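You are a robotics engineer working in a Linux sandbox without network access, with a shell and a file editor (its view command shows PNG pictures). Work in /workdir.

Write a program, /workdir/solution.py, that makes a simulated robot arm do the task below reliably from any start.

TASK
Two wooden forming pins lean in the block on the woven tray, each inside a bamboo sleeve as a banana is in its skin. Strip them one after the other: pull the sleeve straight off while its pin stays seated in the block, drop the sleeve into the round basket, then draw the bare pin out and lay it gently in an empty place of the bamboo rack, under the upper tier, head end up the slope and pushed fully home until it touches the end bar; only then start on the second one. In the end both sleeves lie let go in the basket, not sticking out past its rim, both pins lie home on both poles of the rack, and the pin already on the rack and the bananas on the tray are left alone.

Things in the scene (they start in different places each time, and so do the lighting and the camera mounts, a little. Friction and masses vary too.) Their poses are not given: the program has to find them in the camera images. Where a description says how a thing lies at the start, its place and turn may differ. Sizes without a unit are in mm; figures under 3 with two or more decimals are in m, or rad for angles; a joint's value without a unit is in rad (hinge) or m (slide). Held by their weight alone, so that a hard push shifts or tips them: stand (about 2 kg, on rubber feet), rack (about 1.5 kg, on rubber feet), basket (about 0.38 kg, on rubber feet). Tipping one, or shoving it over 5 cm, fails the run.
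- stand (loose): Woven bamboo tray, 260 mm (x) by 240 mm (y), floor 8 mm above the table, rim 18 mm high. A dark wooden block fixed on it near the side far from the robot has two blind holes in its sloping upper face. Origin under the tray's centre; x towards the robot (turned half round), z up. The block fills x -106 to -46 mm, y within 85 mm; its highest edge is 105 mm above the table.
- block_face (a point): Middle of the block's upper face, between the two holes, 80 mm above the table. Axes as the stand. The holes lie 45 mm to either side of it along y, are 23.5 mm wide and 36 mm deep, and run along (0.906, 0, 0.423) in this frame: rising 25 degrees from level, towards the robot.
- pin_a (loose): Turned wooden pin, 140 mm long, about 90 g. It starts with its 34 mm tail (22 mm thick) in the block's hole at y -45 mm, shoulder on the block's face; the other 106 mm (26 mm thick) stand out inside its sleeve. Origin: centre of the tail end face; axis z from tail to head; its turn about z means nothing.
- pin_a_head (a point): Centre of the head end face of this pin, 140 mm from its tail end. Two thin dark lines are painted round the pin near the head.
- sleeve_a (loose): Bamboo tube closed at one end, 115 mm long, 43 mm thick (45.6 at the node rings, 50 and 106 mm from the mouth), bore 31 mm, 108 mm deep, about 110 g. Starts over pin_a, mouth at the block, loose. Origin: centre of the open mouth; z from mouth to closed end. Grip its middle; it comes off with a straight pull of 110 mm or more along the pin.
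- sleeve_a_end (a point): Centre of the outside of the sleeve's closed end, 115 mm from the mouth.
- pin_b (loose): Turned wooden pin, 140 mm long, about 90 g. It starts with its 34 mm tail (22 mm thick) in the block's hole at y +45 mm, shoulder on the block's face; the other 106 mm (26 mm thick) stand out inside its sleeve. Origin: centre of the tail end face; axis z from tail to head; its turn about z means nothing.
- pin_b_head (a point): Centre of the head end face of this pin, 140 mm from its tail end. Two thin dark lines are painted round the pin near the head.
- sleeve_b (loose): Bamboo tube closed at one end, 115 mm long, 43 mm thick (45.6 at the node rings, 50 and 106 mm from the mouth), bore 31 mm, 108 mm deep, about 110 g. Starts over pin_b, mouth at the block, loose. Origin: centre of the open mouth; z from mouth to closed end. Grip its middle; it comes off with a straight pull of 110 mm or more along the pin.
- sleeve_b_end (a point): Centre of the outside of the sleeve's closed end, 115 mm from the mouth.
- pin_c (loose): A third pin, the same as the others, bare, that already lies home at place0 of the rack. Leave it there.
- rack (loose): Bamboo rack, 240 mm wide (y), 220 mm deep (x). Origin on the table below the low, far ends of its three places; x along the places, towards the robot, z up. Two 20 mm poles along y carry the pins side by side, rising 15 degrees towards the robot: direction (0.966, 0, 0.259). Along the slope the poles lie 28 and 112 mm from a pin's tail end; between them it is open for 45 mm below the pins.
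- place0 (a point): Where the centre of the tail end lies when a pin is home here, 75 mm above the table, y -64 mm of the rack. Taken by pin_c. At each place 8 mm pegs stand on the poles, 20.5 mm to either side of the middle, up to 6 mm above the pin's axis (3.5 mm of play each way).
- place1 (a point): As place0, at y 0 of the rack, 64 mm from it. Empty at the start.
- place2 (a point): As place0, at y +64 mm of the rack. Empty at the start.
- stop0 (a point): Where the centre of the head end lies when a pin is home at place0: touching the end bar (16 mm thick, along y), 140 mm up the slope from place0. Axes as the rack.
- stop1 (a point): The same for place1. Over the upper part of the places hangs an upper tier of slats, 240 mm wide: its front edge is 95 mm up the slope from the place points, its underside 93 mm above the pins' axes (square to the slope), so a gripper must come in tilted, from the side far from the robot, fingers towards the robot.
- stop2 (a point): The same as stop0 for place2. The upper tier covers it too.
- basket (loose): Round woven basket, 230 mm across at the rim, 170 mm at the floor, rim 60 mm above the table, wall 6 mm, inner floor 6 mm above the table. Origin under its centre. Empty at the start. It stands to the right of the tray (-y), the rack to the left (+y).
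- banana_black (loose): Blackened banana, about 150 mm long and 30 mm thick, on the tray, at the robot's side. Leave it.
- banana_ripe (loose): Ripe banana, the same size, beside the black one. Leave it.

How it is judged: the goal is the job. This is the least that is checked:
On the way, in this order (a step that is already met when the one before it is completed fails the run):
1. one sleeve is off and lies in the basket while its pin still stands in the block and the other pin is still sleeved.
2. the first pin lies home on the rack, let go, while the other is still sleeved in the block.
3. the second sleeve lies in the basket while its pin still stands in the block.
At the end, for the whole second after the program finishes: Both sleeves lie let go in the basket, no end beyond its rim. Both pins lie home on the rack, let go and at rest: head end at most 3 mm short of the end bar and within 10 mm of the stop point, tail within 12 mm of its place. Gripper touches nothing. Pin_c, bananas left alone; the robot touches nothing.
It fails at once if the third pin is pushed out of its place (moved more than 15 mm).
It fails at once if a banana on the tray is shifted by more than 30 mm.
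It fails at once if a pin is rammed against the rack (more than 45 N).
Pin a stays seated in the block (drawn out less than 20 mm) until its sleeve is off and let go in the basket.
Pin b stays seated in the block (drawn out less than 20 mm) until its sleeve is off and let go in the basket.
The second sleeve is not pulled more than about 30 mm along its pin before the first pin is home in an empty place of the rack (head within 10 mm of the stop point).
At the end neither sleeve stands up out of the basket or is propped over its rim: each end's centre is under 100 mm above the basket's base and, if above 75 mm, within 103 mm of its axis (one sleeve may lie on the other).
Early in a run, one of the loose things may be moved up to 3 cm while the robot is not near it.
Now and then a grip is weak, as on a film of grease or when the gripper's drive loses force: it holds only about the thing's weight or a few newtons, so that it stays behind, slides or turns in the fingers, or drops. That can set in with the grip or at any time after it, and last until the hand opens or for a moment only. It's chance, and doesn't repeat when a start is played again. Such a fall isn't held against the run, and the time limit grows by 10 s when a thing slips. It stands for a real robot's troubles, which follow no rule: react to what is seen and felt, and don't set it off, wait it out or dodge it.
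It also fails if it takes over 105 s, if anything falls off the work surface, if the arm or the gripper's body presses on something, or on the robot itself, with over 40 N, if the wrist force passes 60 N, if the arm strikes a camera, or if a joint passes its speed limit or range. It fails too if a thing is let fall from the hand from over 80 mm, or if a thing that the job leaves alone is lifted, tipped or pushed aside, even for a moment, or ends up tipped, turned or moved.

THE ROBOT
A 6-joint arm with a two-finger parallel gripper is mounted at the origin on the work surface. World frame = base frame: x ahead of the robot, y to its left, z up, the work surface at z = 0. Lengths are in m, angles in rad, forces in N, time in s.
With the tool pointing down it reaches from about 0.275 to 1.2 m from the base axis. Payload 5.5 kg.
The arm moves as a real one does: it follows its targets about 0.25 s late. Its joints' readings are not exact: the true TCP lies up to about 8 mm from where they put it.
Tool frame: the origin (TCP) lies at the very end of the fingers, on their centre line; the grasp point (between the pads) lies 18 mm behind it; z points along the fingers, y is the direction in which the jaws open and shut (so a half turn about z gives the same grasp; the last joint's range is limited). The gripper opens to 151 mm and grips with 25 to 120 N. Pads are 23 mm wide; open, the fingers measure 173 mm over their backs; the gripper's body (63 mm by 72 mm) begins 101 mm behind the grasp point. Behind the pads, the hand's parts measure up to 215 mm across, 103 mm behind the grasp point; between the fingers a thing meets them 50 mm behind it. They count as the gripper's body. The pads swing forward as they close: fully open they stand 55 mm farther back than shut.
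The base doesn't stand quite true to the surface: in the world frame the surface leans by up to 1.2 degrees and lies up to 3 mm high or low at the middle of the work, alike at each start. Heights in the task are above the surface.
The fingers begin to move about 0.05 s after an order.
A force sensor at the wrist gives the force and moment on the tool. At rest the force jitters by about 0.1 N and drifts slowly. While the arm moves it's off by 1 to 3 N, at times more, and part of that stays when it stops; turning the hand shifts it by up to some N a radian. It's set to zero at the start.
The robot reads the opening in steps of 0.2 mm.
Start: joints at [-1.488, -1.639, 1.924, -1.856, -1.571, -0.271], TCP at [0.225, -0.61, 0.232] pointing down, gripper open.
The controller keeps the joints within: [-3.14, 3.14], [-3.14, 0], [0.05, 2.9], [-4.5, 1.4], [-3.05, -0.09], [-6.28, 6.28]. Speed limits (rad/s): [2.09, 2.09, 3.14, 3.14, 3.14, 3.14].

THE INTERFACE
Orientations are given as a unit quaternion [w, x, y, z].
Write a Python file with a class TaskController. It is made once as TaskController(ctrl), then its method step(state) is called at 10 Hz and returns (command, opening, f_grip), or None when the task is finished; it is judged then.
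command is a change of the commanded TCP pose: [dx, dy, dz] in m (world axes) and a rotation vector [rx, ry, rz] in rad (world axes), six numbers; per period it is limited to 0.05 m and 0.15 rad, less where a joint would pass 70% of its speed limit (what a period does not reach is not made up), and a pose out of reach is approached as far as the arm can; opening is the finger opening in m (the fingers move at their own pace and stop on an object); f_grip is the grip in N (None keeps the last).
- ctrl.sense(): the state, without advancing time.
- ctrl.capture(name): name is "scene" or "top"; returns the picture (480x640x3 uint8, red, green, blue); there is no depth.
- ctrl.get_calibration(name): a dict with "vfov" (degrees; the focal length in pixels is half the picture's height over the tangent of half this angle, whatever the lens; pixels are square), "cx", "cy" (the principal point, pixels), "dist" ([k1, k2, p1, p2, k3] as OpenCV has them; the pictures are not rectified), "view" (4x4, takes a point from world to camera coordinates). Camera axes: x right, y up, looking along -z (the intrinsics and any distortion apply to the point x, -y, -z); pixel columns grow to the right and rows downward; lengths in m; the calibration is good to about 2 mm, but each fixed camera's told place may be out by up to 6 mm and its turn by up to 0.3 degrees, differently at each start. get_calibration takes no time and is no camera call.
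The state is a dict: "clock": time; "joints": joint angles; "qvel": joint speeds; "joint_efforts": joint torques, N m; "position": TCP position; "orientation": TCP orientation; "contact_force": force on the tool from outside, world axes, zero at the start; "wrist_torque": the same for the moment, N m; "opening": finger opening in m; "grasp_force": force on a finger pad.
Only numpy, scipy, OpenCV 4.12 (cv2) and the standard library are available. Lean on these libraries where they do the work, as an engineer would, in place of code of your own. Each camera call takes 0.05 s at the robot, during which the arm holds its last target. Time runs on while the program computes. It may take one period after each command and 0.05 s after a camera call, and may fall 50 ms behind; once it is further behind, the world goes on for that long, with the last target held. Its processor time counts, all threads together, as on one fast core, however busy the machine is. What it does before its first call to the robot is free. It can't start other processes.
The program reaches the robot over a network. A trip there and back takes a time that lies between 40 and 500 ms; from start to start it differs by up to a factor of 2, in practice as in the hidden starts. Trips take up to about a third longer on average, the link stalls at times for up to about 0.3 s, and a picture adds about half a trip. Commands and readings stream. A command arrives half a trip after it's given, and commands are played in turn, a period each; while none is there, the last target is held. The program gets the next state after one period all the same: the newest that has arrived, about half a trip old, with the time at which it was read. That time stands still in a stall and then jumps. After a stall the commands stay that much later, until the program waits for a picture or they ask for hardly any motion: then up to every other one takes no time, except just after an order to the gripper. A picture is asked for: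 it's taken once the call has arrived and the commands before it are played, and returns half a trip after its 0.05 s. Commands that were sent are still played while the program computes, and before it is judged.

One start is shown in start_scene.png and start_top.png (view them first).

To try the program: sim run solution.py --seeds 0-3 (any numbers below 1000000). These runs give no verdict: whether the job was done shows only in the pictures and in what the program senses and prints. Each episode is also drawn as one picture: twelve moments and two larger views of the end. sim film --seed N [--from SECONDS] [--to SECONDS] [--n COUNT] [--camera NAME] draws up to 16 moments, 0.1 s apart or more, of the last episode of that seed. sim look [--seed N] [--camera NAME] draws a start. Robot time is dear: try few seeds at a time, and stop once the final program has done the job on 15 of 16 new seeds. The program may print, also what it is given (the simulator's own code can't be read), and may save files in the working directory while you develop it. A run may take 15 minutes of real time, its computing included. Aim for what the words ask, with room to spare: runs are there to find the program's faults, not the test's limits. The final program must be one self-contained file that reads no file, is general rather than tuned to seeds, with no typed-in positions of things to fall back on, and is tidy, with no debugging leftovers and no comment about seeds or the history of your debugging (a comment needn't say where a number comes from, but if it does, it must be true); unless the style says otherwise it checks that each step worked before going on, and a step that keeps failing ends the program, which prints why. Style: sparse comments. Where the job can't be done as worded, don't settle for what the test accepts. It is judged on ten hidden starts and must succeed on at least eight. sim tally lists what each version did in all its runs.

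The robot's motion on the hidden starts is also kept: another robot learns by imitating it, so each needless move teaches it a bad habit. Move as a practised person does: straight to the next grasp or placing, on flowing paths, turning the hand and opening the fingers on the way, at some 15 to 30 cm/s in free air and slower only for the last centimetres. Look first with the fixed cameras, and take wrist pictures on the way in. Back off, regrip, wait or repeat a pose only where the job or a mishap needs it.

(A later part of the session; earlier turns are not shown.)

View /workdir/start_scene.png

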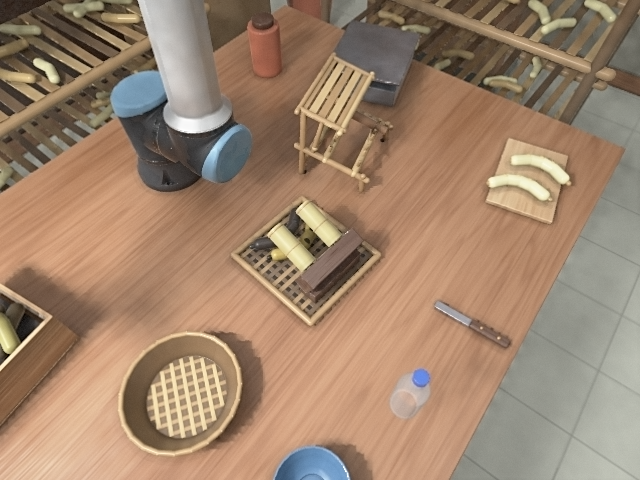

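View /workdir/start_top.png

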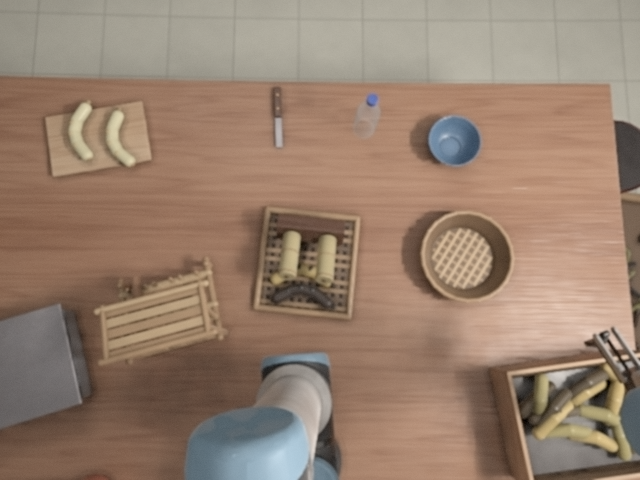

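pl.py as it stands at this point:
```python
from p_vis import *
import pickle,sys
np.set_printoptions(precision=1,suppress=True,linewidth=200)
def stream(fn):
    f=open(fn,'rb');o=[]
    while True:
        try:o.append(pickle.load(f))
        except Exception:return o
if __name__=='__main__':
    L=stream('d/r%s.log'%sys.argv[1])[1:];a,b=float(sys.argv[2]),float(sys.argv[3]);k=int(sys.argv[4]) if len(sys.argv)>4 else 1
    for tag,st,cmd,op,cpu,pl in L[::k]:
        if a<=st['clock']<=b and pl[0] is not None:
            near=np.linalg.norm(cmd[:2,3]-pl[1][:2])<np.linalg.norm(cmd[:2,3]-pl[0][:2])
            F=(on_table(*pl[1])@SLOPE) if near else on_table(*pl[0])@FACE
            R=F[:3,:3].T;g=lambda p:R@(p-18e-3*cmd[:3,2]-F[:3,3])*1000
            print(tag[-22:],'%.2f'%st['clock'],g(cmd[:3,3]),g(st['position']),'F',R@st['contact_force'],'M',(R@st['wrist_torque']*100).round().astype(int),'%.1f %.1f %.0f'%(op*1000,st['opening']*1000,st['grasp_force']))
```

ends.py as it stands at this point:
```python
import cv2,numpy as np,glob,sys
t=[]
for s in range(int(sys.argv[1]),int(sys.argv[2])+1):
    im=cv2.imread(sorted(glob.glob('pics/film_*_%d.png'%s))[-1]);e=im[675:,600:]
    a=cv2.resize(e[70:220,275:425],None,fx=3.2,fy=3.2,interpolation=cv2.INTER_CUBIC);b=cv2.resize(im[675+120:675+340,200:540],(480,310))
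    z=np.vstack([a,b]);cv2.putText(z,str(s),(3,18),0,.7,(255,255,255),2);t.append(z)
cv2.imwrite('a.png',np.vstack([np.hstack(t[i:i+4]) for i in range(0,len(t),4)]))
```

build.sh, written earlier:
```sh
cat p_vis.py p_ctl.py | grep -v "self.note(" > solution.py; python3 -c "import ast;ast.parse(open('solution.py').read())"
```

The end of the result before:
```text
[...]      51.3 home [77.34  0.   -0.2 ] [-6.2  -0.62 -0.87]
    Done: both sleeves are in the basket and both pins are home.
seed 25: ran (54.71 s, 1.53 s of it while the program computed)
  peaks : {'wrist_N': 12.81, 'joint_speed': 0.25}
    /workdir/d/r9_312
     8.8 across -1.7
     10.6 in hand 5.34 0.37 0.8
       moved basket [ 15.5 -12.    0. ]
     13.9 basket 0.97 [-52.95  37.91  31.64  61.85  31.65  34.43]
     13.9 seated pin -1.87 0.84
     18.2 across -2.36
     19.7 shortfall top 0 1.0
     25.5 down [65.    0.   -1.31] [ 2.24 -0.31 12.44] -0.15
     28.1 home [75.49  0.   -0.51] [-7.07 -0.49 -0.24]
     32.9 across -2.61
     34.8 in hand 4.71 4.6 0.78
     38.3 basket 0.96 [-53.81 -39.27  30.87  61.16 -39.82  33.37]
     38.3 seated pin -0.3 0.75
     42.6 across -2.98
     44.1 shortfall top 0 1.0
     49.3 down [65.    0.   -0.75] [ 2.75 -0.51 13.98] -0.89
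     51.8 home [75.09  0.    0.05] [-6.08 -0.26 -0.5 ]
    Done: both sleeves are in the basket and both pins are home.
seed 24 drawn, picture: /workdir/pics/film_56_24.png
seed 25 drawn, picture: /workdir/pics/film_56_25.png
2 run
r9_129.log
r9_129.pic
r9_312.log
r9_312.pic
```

```bash
cd /workdir && python3 pl.py 9_129 25.5 30.5; python3 pl.py 9_312 50.3 52.6; sim tally | tail -1
```

```text
ck_pin/push_home/touch 25.57 [73.4  4.7 -1.1] [67.9  4.7 -1.2] F [-2.1  3.4  0.2] M [ -6 183  11] 25.2 25.2 13
ck_pin/push_home/touch 25.68 [73.8  4.7 -1.1] [69.1  4.7 -1.2] F [-1.9  3.3  0.4] M [ -7 182  10] 25.2 25.2 13
ck_pin/push_home/touch 25.78 [74.2  4.7 -1.1] [70.3  4.7 -1.2] F [-2.3  3.3  0.8] M [ -6 181  11] 25.2 25.2 13
ck_pin/push_home/touch 25.88 [74.6  4.7 -1.1] [71.4  4.7 -1.2] F [-2.4  3.5  0.5] M [ -6 181  12] 25.2 25.2 13
ck_pin/push_home/touch 25.98 [75.   4.7 -1.1] [72.5  4.7 -1.2] F [-2.1  3.   0.5] M [ -7 182  10] 25.2 25.2 13
ck_pin/push_home/touch 26.07 [75.4  4.7 -1.1] [73.1  4.7 -1.2] F [-2.2  3.1  0.7] M [ -6 182  12] 25.2 25.2 13
ck_pin/push_home/touch 26.18 [75.8  4.7 -1.1] [73.8  4.7 -1.2] F [-2.4  3.4  0.6] M [ -6 181  11] 25.2 25.2 13
ck_pin/push_home/touch 26.28 [76.2  4.7 -1.1] [74.3  4.7 -1.2] F [-2.4  3.5  0.2] M [ -6 182  11] 25.2 25.2 13
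ck_pin/push_home/touch 26.38 [76.6  4.7 -1.1] [74.7  4.7 -1.2] F [-2.6  3.4  0.1] M [ -7 184  12] 25.2 25.2 13
ck_pin/push_home/touch 26.48 [77.   4.7 -1.1] [75.2  4.7 -1.2] F [-2.2  3.3  0.2] M [ -6 182  12] 25.2 25.2 13
ck_pin/push_home/touch 26.57 [77.4  4.7 -1.1] [75.5  4.7 -1.2] F [-2.5  3.2  0.7] M [ -7 183  11] 25.2 25.2 13
ck_pin/push_home/touch 26.68 [77.8  4.7 -1.1] [76.   4.7 -1.2] F [-2.2  3.4  0.4] M [ -7 182  11] 25.2 25.2 13
ck_pin/push_home/touch 26.78 [78.2  4.7 -1.1] [76.4  4.7 -1.2] F [-2.2  3.5  0.4] M [ -6 183  12] 25.2 25.2 13
ck_pin/push_home/touch 26.88 [75.   4.7 -1.1] [76.7  4.7 -1.2] F [-2.9  3.3  0.1] M [ -6 200  11] 25.2 25.2 13
ck_pin/push_home/touch 26.98 [76.5  4.7 -1.1] [76.9  4.7 -1.1] F [-5.3  3.   0.1] M [-11 300  10] 25.2 25.2 13
ck_pin/push_home/touch 27.08 [76.5  4.7 -1.1] [77.   4.7 -1. ] F [-7.1  2.9 -0.2] M [-12 365  10] 25.2 25.2 13
ck_pin/push_home/touch 27.18 [76.5  4.7 -1.1] [76.8  4.7 -1. ] F [-3.3  3.1  0. ] M [-10 222  10] 25.2 25.2 13
/rack_pin/release/wait 27.28 [76.5  4.7 -1.1] [76.6  4.7 -1.2] F [-2.5  3.2  0.3] M [ -6 183  11] 42.0 25.2 13
/rack_pin/release/wait 27.38 [76.5  4.7 -1.1] [76.5  4.7 -1.2] F [-2.2  3.1  0.2] M [ -6 183  11] 42.0 25.2 13
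ip/pull_sleeve/go/move 27.48 [75.3  4.7  2.7] [76.5  4.7 -1.2] F [-2.   2.9  0.9] M [ -5 167  10] 42.0 29.0 0
ip/pull_sleeve/go/move 28.06 [72.2  4.7 12.2] [76.5  4.7 -1.1] F [-2.1  3.   0.8] M [ -8 170  12] 42.0 42.1 0
ip/pull_sleeve/go/move 28.16 [67.3  4.7 27.4] [76.5  4.7 -1.1] F [-1.9  3.2  0.9] M [ -7 169  11] 42.0 42.1 0
ip/pull_sleeve/go/move 28.25 [61.1  4.7 46.4] [76.3  4.7 -0.1] F [-2.   2.7  0.1] M [ -6 171  11] 42.0 42.1 0
ip/pull_sleeve/go/move 28.36 [55.   9.8 62.9] [75.   4.7  3.8] F [-1.8  3.1  0.2] M [ -6 170  10] 42.0 42.1 0
ip/pull_sleeve/go/move 28.46 [49.1 22.7 75.4] [72.5  4.7 11.4] F [-1.6  2.6 -0. ] M [ -7 169  12] 42.0 42.1 0
ip/pull_sleeve/go/move 28.56 [43.3 43.2 84.1] [68.5  4.7 23.2] F [-2.1  3.2  0.1] M [-10 169   9] 42.0 42.1 0
ip/pull_sleeve/go/move 28.66 [37.7 68.9 90.2] [63.3  6.  37.9] F [-1.9  2.6  0.7] M [-19 169   7] 64.0 42.1 0
ip/pull_sleeve/go/move 28.76 [32.  94.6 96.3] [57.7 10.9 52.6] F [-1.   1.9  0.7] M [-24 167   5] 64.0 42.1 0
ip/pull_sleeve/go/move 28.85 [ 26.4 120.3 102.4] [52.4 20.1 64.6] F [-1.9  1.6  1.1] M [-25 165   4] 64.0 44.5 0
ip/pull_sleeve/go/move 28.96 [ 20.7 146.  108.5] [46.  37.4 76.1] F [-1.9  2.6  1.6] M [-20 166   5] 64.0 61.6 0
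ip/pull_sleeve/go/move 29.05 [ 16.9 171.7 113.5] [40.8 56.3 83.9] F [-1.7  2.   1.7] M [-13 167   8] 64.0 63.9 0
ip/pull_sleeve/go/move 29.12 [  53.9 -173.7   98.2] [  90.4 -290.1   58.2] F [-2.1  2.   1. ] M [-40 163  25] 64.0 63.9 0
ip/pull_sleeve/go/move 29.25 [  53.6 -147.6   99.8] [  80.  -261.8   70.3] F [-1.8  2.5  0.7] M [-37 164  26] 64.0 63.9 0
ip/pull_sleeve/go/move 29.36 [  56.5 -120.7   98.8] [  71.4 -236.4   80. ] F [-2.4  2.8  1.8] M [-28 170  27] 64.0 63.9 0
ip/pull_sleeve/go/move 29.45 [ 60.3 -93.6  96.9] [  65.5 -215.3   86.9] F [-3.8  2.6  1.6] M [-38 173  27] 64.0 63.9 0
ip/pull_sleeve/go/move 29.56 [ 63.6 -69.4  92.3] [  60.5 -189.6   93. ] F [-3.   1.7  0.8] M [-37 174  25] 64.0 63.9 0
ip/pull_sleeve/go/move 29.65 [ 65.5 -52.1  81.3] [  58.4 -166.8   96.1] F [-3.6  2.9  1.2] M [-31 168  23] 64.0 63.9 0
ip/pull_sleeve/go/move 29.76 [ 65.8 -42.9  63.3] [  58.2 -138.8   97.6] F [-2.7  2.1  1.2] M [-22 158  20] 64.0 63.9 0
ip/pull_sleeve/go/move 29.86 [ 64.9 -40.3  42.7] [  59.6 -113.    96.9] F [-2.6  3.   1.3] M [ -6 143  17] 64.0 63.9 0
ip/pull_sleeve/go/move 29.96 [ 63.8 -40.3  24.9] [ 61.4 -89.2  93.3] F [-1.6  4.1  2.1] M [  8 128  14] 64.0 63.9 0
ip/pull_sleeve/go/move 30.06 [ 63.  -40.3  11.9] [ 63.  -69.7  85.1] F [-1.2  3.9  2.6] M [ 15 119  13] 64.0 63.9 0
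ip/pull_sleeve/go/move 30.16 [ 62.5 -40.3   3.2] [ 63.9 -56.   71.8] F [-1.4  4.7  2.2] M [ 17 112  11] 64.0 63.9 0
ip/pull_sleeve/go/move 30.26 [ 62.1 -40.3  -2.9] [ 63.9 -48.   55.5] F [-1.2  3.3  1.6] M [ 10 111   9] 64.0 63.9 0
ip/pull_sleeve/go/move 30.36 [ 61.9 -40.3  -6. ] [ 63.6 -44.   39. ] F [-0.8  3.   0.7] M [  6 111   9] 64.0 63.9 0
ip/pull_sleeve/go/move 30.46 [ 61.9 -40.3  -6.8] [ 63.2 -42.   24.6] F [-1.3  3.2  0.8] M [  2 113  10] 64.0 63.9 0
ck_pin/push_home/touch 50.38 [73.4 61.   0.1] [67.7 61.   0. ] F [-0.7  0.4 -0.2] M [ -5 187   2] 25.2 25.2 13
ck_pin/push_home/touch 50.49 [73.8 61.   0.1] [68.9 61.   0. ] F [-0.4 -0.2 -0.1] M [ -4 186   3] 25.2 25.2 13
ck_pin/push_home/touch 50.59 [74.2 61.   0.1] [70. 61.  0.] F [-0.7 -0.2 -0.2] M [ -5 187   2] 25.2 25.2 13
ck_pin/push_home/touch 50.68 [74.6 61.   0.1] [71.1 61.   0. ] F [-0.9  0.4 -0.6] M [ -7 186   2] 25.2 25.2 13
ck_pin/push_home/touch 50.79 [75.  61.   0.1] [72.3 61.   0. ] F [-0.7  0.5 -0.6] M [ -6 183   2] 25.2 25.2 13
ck_pin/push_home/touch 50.88 [75.4 61.   0.1] [73. 61.  0.] F [-0.6  0.2 -0.5] M [ -6 184   2] 25.2 25.2 13
ck_pin/push_home/touch 50.99 [75.8 61.   0.1] [73.7 61.   0. ] F [-0.9  0.4 -0.3] M [ -5 185   3] 25.2 25.2 13
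ck_pin/push_home/touch 51.09 [76.2 61.   0.1] [74.2 61.   0. ] F [-0.8  0.4 -0.1] M [ -5 186   3] 25.2 25.2 13
ck_pin/push_home/touch 51.19 [76.6 61.   0.1] [74.6 61.   0. ] F [-0.6  0.1 -0.2] M [ -4 185   3] 25.2 25.2 13
ck_pin/push_home/touch 51.29 [77.  61.   0.1] [75.1 61.   0. ] F [-0.8  0.1 -0.1] M [ -6 186   2] 25.2 25.2 13
ck_pin/push_home/touch 51.38 [73.6 61.   0.1] [75.3 61.   0.1] F [-3.2  0.2 -0.1] M [ -8 266   1] 25.2 25.2 13
ck_pin/push_home/touch 51.38 [75.1 61.   0.1] [75.3 61.   0.1] F [-3.2  0.2 -0.1] M [ -8 266   1] 25.2 25.2 13
ck_pin/push_home/touch 51.58 [75.1 61.   0.1] [75.5 61.1  0.2] F [-6.8  0.  -0.8] M [-19 409  -6] 25.2 25.2 13
ck_pin/push_home/touch 51.69 [75.1 61.   0.1] [75.9 61.1  0.2] F [-6.1 -0.1 -1.1] M [-19 403  -6] 25.2 25.2 13
/rack_pin/release/wait 51.79 [75.1 61.   0.1] [75.6 61.   0.2] F [-1.4  0.1 -0.8] M [-13 223   0] 42.0 25.2 13
/rack_pin/release/wait 51.89 [75.1 61.   0.1] [75.3 61.   0. ] F [-0.9  0.4 -0.2] M [ -6 187   2] 42.0 25.2 13
:move 51.99 [73.9 61.   3.9] [75.2 61.   0. ] F [-0.8  0.6 -0.3] M [ -5 187   1] 42.0 25.2 13
:move 52.09 [70.8 61.  13.4] [75.1 61.   0. ] F [-0.1  0.2  0.6] M [ -5 172   3] 42.0 29.0 0
:move 52.18 [65.8 61.  28.6] [75.1 61.   0. ] F [-0.5  0.4  0.6] M [ -6 173   3] 42.0 41.6 0
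:move 52.29 [59.6 61.  47.6] [75.1 61.   0.1] F [-0.2  0.7  0.3] M [ -7 173   3] 42.0 42.1 0
:move 52.39 [54.7 61.  62.8] [74.8 61.   1. ] F [-0.5  0.4 -0.5] M [ -5 173   2] 42.0 42.1 0
:move 52.49 [51.6 61.  72.3] [73.7 61.   4.6] F [-0.7  0.6 -0.6] M [ -4 172   3] 42.0 42.1 0
:move 52.59 [50.4 61.  76.1] [71.2 61.  12.3] F [-0.1  0.9 -0.8] M [ -6 171   3] 42.0 42.1 0
version 13, dev.py: 2 runs, on seeds 24-25; peak wrist force 13 N, highest fall 31 mm, largest shift of a thing to be left alone 0 mm
```

```bash
cd /workdir && sh build.sh && awk 'length>130' solution.py | wc -l; grep -n "note\|seed\|open(" solution.py; sim run solution.py --seeds 108-115; python3 ends.py 108 115; sim tally | tail -1
```

View /workdir/a.png

```text
0
seed 108: ran (55.78 s, 2.4 s of it while the program computed)
  peaks (forces smoothed over 0.04 s; joint_speed as a share of its limit): {'wrist_N': 13.66, 'joint_speed': 0.29}
  printed:
    Done: both sleeves are in the basket and both pins are home.
seed 109: ran (53.34 s, 3.01 s of it while the program computed)
  peaks (forces smoothed over 0.04 s; joint_speed as a share of its limit): {'wrist_N': 10.04, 'joint_speed': 0.26}
  printed:
    Done: both sleeves are in the basket and both pins are home.
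seed 110: ran (53.86 s, 1.84 s of it while the program computed)
  peaks (forces smoothed over 0.04 s; joint_speed as a share of its limit): {'wrist_N': 8.94, 'joint_speed': 0.26}
  printed:
    Done: both sleeves are in the basket and both pins are home.
seed 111: ran (54.45 s, 2.14 s of it while the program computed)
  peaks (forces smoothed over 0.04 s; joint_speed as a share of its limit): {'wrist_N': 15.14, 'joint_speed': 0.29}
  printed:
    Done: both sleeves are in the basket and both pins are home.
seed 112: ran (52.48 s, 2.08 s of it while the program computed)
  peaks (forces smoothed over 0.04 s; joint_speed as a share of its limit): {'wrist_N': 11.52, 'joint_speed': 0.33}
  printed:
    Done: both sleeves are in the basket and both pins are home.
seed 113: ran (55.61 s, 1.95 s of it while the program computed)
  peaks (forces smoothed over 0.04 s; joint_speed as a share of its limit): {'wrist_N': 10.39, 'joint_speed': 0.28}
  printed:
    Done: both sleeves are in the basket and both pins are home.
seed 114: ran (54.59 s, 2.22 s of it while the program computed)
  peaks (forces smoothed over 0.04 s; joint_speed as a share of its limit): {'wrist_N': 11.69, 'joint_speed': 0.27}
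  printed:
    Done: both sleeves are in the basket and both pins are home.
seed 115: ran (59.58 s, 2.09 s of it while the program computed)
  peaks (forces smoothed over 0.04 s; joint_speed as a share of its limit): {'wrist_N': 15.6, 'joint_speed': 0.27}
  printed:
    19.4 s, pin: it slipped out of the fingers
    The pin is found: seated.
    Done: both sleeves are in the basket and both pins are home.
seed 108 drawn, picture: /workdir/pics/film_64_108.png
seed 109 drawn, picture: /workdir/pics/film_64_109.png
seed 110 drawn, picture: /workdir/pics/film_64_110.png
seed 111 drawn, picture: /workdir/pics/film_64_111.png
seed 112 drawn, picture: /workdir/pics/film_64_112.png
seed 113 drawn, picture: /workdir/pics/film_64_113.png
seed 114 drawn, picture: /workdir/pics/film_64_114.png
seed 115 drawn, picture: /workdir/pics/film_64_115.png
8 run
version 14, solution.py as it stands: 8 runs, on seeds 108-115; peak wrist force 16 N, highest fall 31 mm, largest shift of a thing to be left alone 1 mm
```

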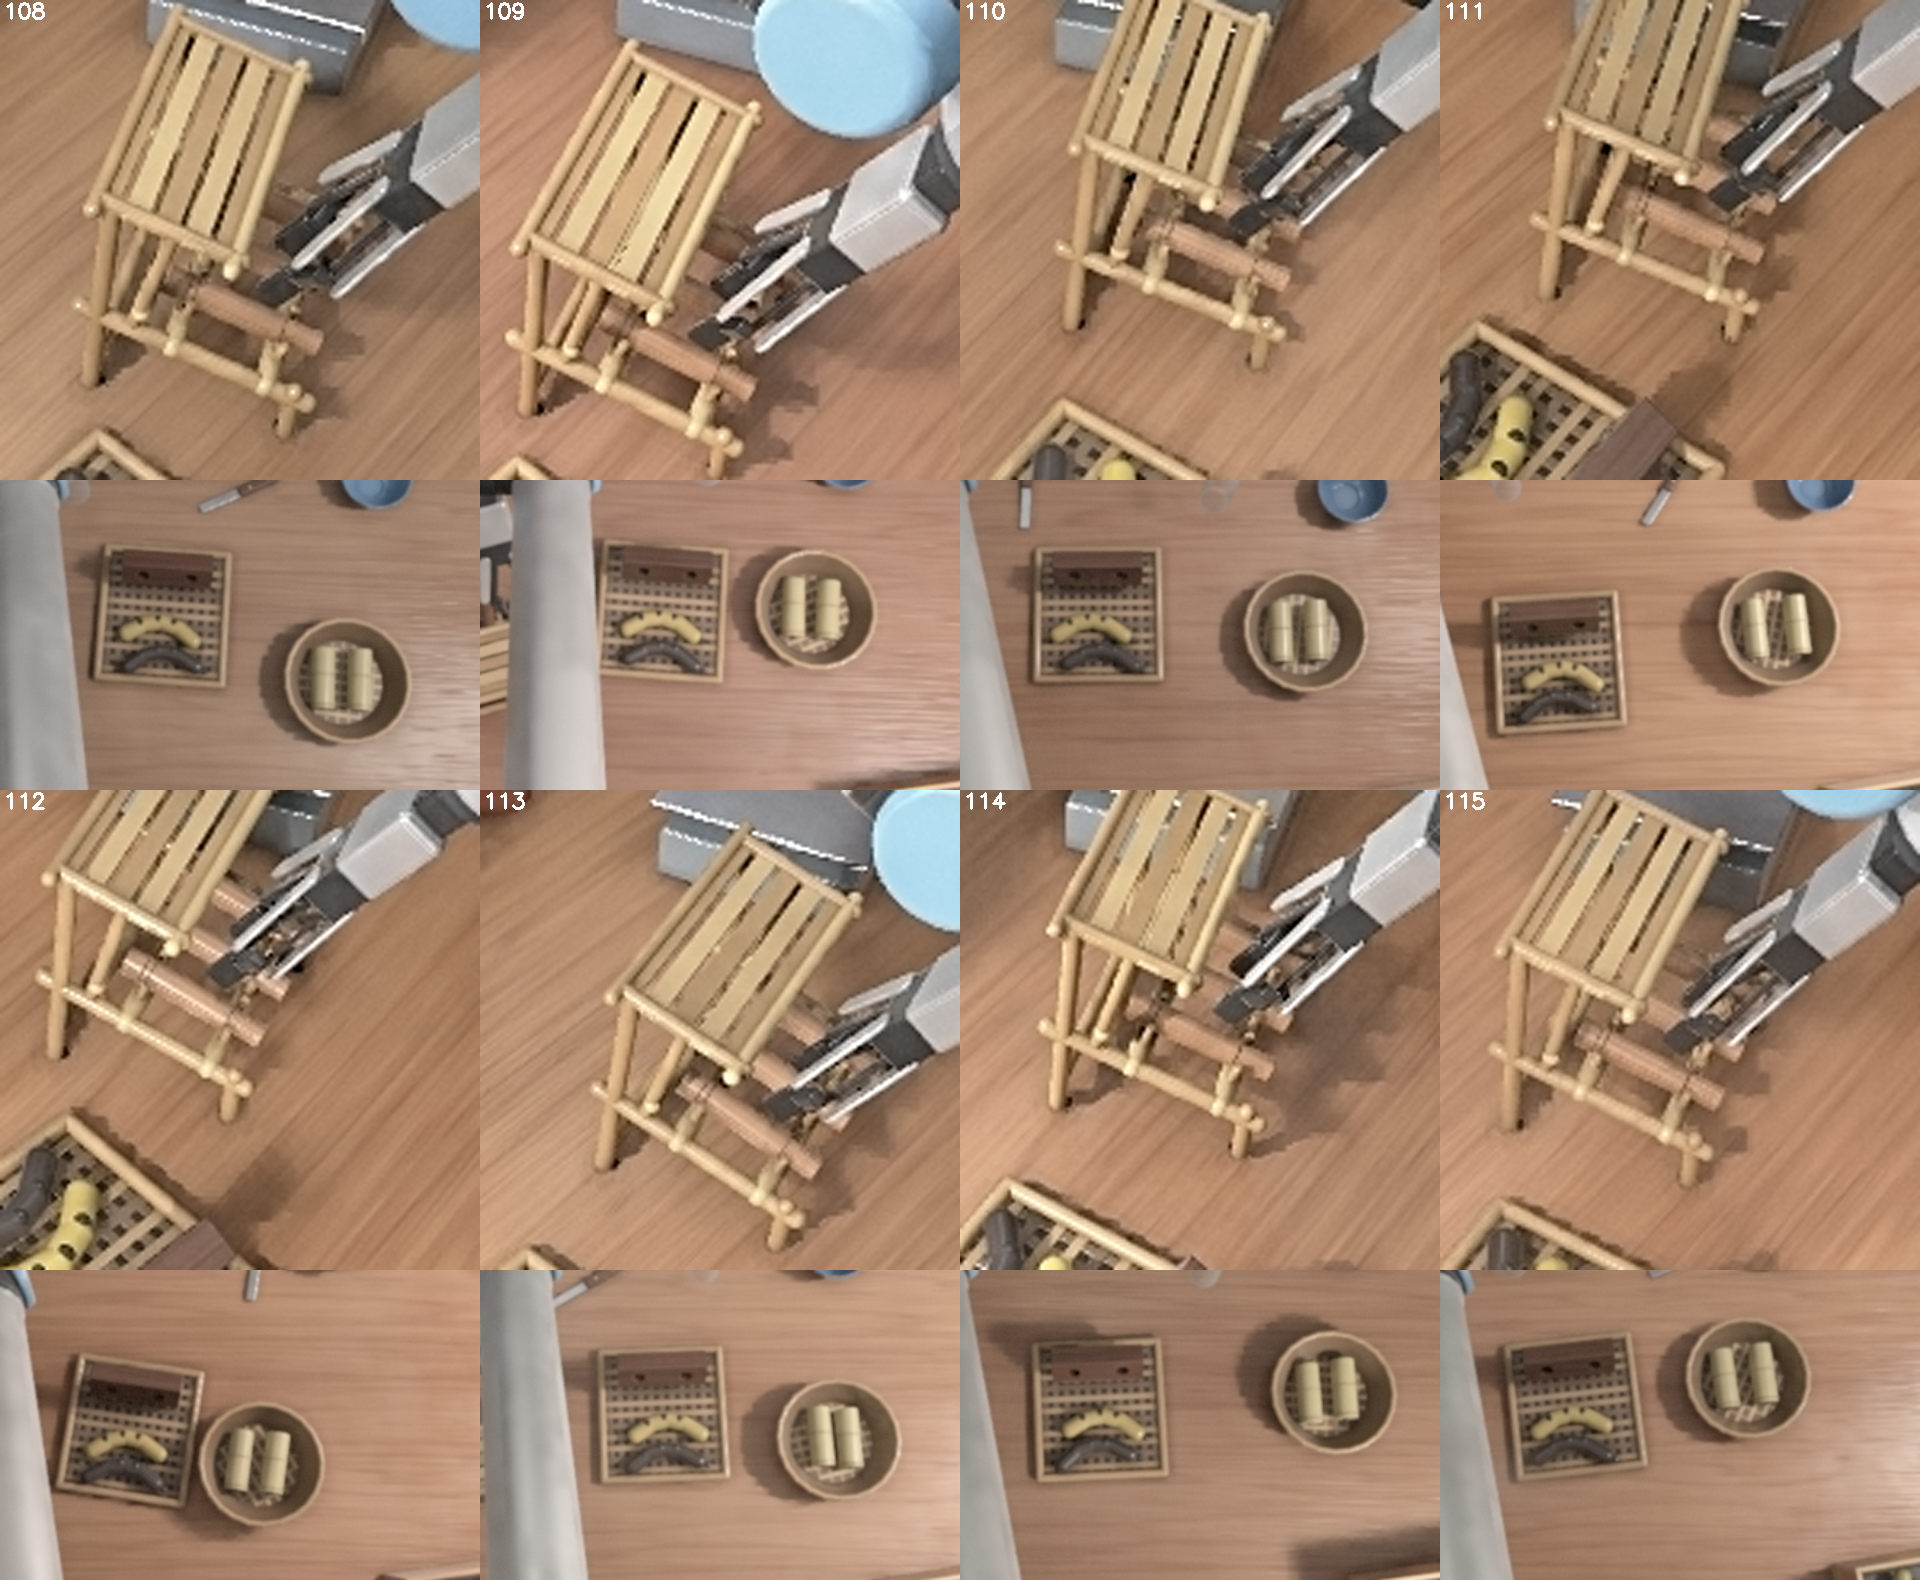

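```bash
cd /workdir && sim run solution.py --seeds 116-123 | sed 's/(forces smoothed.*limit)//'; python3 ends.py 116 123; sim tally | tail -1
```

View /workdir/a.png

```text
seed 116: ran (60.95 s, 2.08 s of it while the program computed)
  peaks : {'wrist_N': 30.27, 'joint_speed': 0.36}
  printed:
    The pin has shifted in the fingers; letting the poles level it.
    The end bar was not felt where it should be; gripping afresh.
    Done: both sleeves are in the basket and both pins are home.
seed 117: ran (61.98 s, 2.09 s of it while the program computed)
  peaks : {'wrist_N': 9.83, 'joint_speed': 0.32}
  printed:
    19.5 s, pin: it stayed behind in its hole
    The pin is found: seated.
    Done: both sleeves are in the basket and both pins are home.
seed 118: ran (52.29 s, 2.02 s of it while the program computed)
  peaks : {'wrist_N': 10.47, 'joint_speed': 0.28}
  printed:
    Done: both sleeves are in the basket and both pins are home.
seed 119: ran (53.77 s, 2.12 s of it while the program computed)
  peaks : {'wrist_N': 17.6, 'joint_speed': 0.31}
  printed:
    Done: both sleeves are in the basket and both pins are home.
seed 120: ran (53.03 s, 1.96 s of it while the program computed)
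  peaks : {'wrist_N': 9.06, 'joint_speed': 0.31}
  printed:
    Done: both sleeves are in the basket and both pins are home.
seed 121: ran (71.47 s, 2.15 s of it while the program computed)
  peaks : {'wrist_N': 15.59, 'joint_speed': 0.4}
  printed:
    46.5 s, pin: it stayed behind in its hole
    The pin is found: seated.
    Done: both sleeves are in the basket and both pins are home.
seed 122: ran (55.25 s, 1.77 s of it while the program computed)
  peaks : {'wrist_N': 19.67, 'joint_speed': 0.26}
  printed:
    Done: both sleeves are in the basket and both pins are home.
seed 123: ran (52.74 s, 1.72 s of it while the program computed)
  peaks : {'wrist_N': 7.7, 'joint_speed': 0.3}
  printed:
    Done: both sleeves are in the basket and both pins are home.
seed 116 drawn, picture: /workdir/pics/film_72_116.png
seed 117 drawn, picture: /workdir/pics/film_72_117.png
seed 118 drawn, picture: /workdir/pics/film_72_118.png
seed 119 drawn, picture: /workdir/pics/film_72_119.png
seed 120 drawn, picture: /workdir/pics/film_72_120.png
seed 121 drawn, picture: /workdir/pics/film_72_121.png
seed 122 drawn, picture: /workdir/pics/film_72_122.png
seed 123 drawn, picture: /workdir/pics/film_72_123.png
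8 run
version 14, solution.py as it stands: 16 runs, on seeds 108-123; peak wrist force 30 N, highest fall 31 mm, largest shift of a thing to be left alone 1 mm
```

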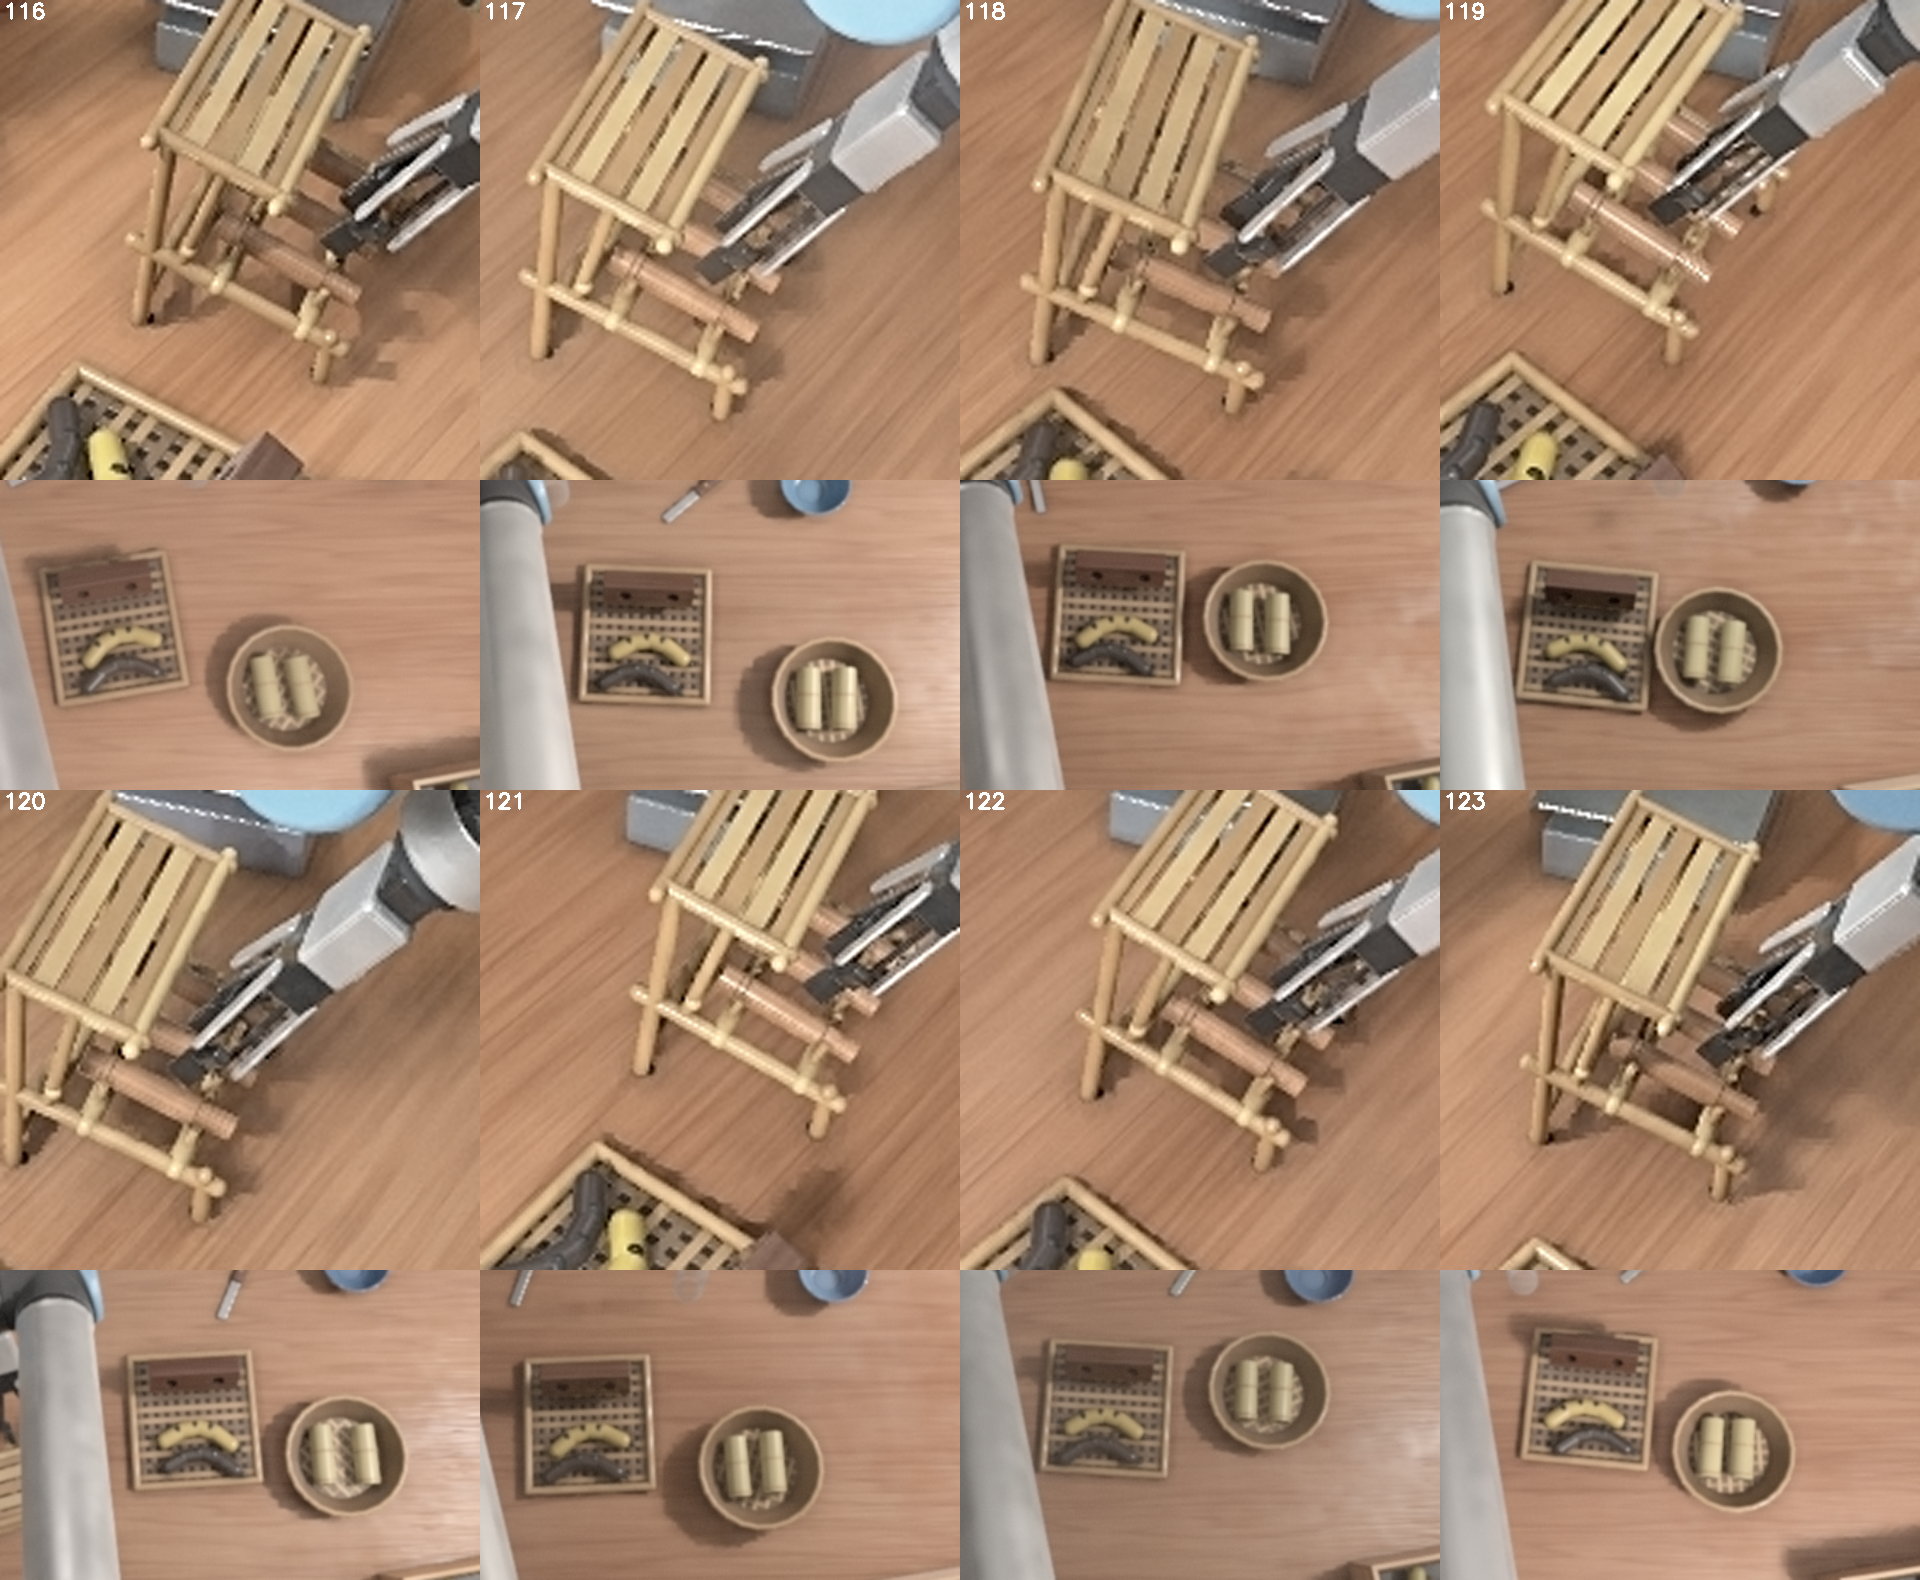

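```bash
cd /workdir && sim film --seed 116 --from 19 --to 60 --n 16 --camera scene; grep -n "#" solution.py | cut -c1-150 | head -70; sed -n 1,30p solution.py; python3 -m pyflakes solution.py 2>&1 | head
```

```text
picture: /workdir/pics/part_4_116.png
14:TABLE_Z, TABLE_SLOPE = 0.003, np.array([0.016, -0.006])  # the base's fixed lean, at x = 0.5, y = 0
25:# ---------------------------------------------------------------- geometry
86:# A model is a list of (convex point set, (yellowness, brightness against the table)), in drawing order.
87:FACE = frame(-57.6, 0, 80, rise=25)  # block face in the stand; x along the holes
88:SLOPE = frame(0, 0, 75, rise=15)     # place1 in the rack; x up the slope
93:    return FACE @ frame(0, y, -3, rise=-3.5)  # loose parts sag
195:# ---------------------------------------------------------------- vision
197:NOISE = np.float32([0.008, 0.16])  # of yellowness and log brightness
233:        rgb += (cv2.GaussianBlur(grey, (0, 0), 1.2) - grey)[..., None]  # colour is blurrier than brightness
442:            stretch = 1 + 1.7 * self.radius / self.length * np.sqrt(1.001 - sine ** 2) / sine  # the end faces show too
451:            colour = ramp(yellow + 0.13 * (1 - warm) + 0.022 * self.fresh, 0.088, 0.118)  # steady in both shade and glare
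452:            colour *= ramp(yellow, 0.015, 0.035) * ramp(warm, 0, 0.1) * ramp(warm, 1.16, 1.02)  # not grey, blue or banana
457:        darker = (b[..., None] - bright[..., ::4]) / 0.12  # a pin is the table's colour, so its edges must tell
488:            scores = scores + 20 * gaps.min(0).clip(max=0) - 2.5 * self.fresh * gaps.max(0)  # fallen things lie low
530:        return short + 6 if short > 5 else 0  # blur makes the pin look longer
545:# ---------------------------------------------------------------- motion
547:FAST, NEAR = 0.27, 0.10  # m/s in free air and close to things
548:TURN_RATE = 1.0          # rad/s
549:GRIP = 35                # N
550:LEVER = 0.27             # from the wrist sensor to the grasp point
552:FACING = Rot.from_euler("x", np.pi)  # hand pointing down, jaws along y
566:        self.held = None   # width of the thing in the fingers
567:        self.wider = None  # an opening that is ordered once the hand has left a tight spot
612:            self.target = tcp_pose(self.state)  # the controller has cut a step short
704:# ---------------------------------------------------------------- the job
706:SLEEVE_GRASP, PIN_GRASP = 62, 77  # mm from mouth or tail, near the centre of mass
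707:LEAN = 18                         # degrees; keeps the hand clear of the upper tier
708:FARTHEST = 83                     # mm up the slope; a little beyond it the hand meets the rack
709:HIGH = 0.27                       # m; clears the rack
734:        self.lookout = self.arm.target                  # where the first pictures are taken
735:        self.sleeved, self.places = [45, -45], [0, 64]  # y of the holes and of the empty places, in mm
737:        self.binned = []                                # poses of the sleeves in the basket
738:        self.across = self.rack_across = 0.0            # aiming error along the jaws, learnt by touch
739:        self.way = []                                   # legs with which the next move begins
740:        self.blocked = []                               # where the fingers could not get down
777:    # ---- looking
830:    # ---- sleeves
849:        if first:  # the stand may have been moved since the survey
888:        y, z = 34, 68  # the fingertips stay above any sleeve that lies there
908:    # ---- pins
969:        if camera.sees(head, hulls) < 0.5:  # unseen, it is drawn so far that it is clear of the hole even if it slides
1037:    # ---- after a mishap
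"""Strip two sleeved pins: sleeves into the basket, pins home on the rack."""
from collections import deque

import cv2
import numpy as np
from scipy.spatial import ConvexHull
from scipy.spatial.transform import Rotation as Rot

cv2.setNumThreads(1)
DT = 0.1
MM = 1e-3
LENGTH = {"sleeve": 115 * MM, "pin": 140 * MM}
WIDTH = {"sleeve": 43 * MM, "pin": 26 * MM}
TABLE_Z, TABLE_SLOPE = 0.003, np.array([0.016, -0.006])  # the base's fixed lean, at x = 0.5, y = 0


class Mishap(Exception):
    """A step went wrong and is to be tried again."""


class Failure(Exception):
    """The job cannot go on."""


# ---------------------------------------------------------------- geometry

def frame(x=0.0, y=0.0, z=0.0, rise=0.0):
    """Shift in mm, then a turn about y that raises the x axis by `rise` degrees."""
    T = np.eye(4)
    T[:3, :3] = Rot.from_euler("y", -rise, degrees=True).as_matrix()
```

View /workdir/pics/part_4_116.png

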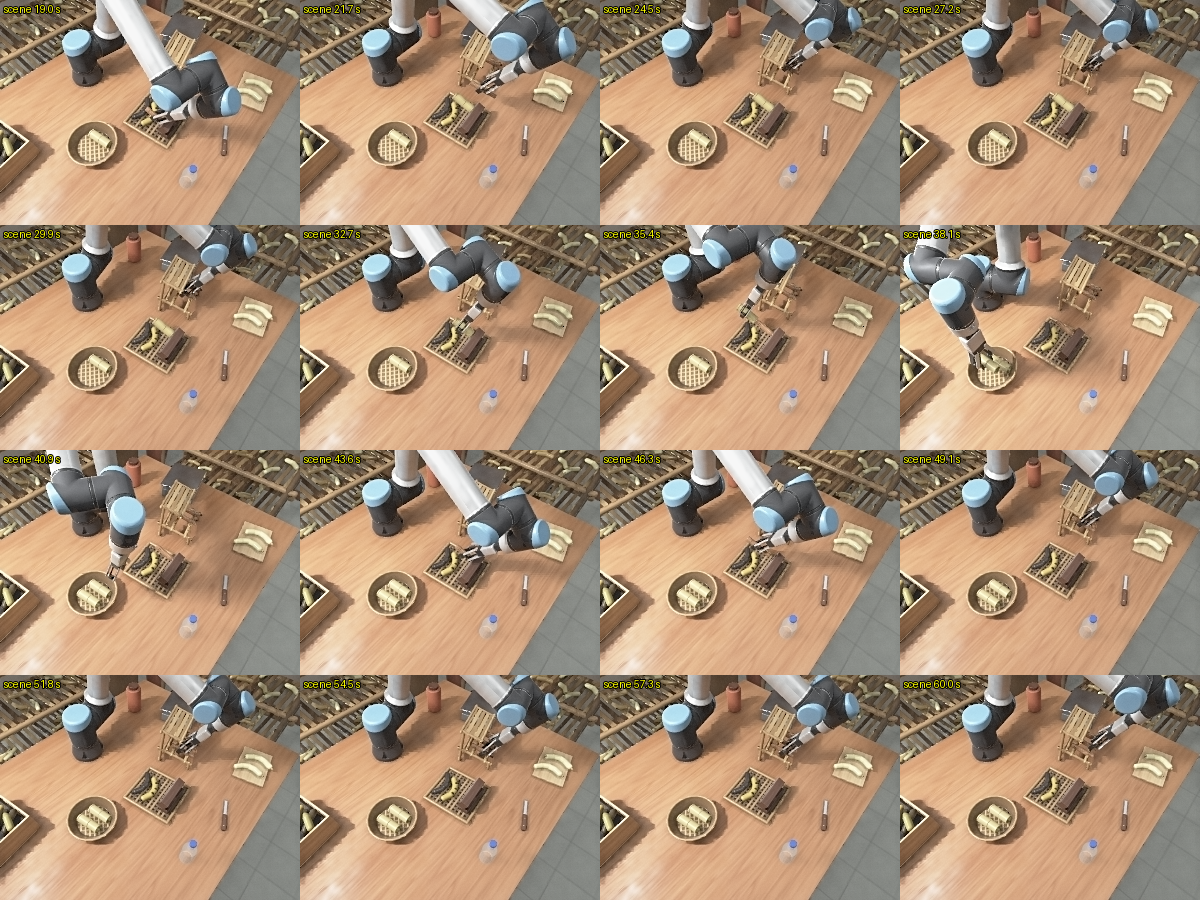

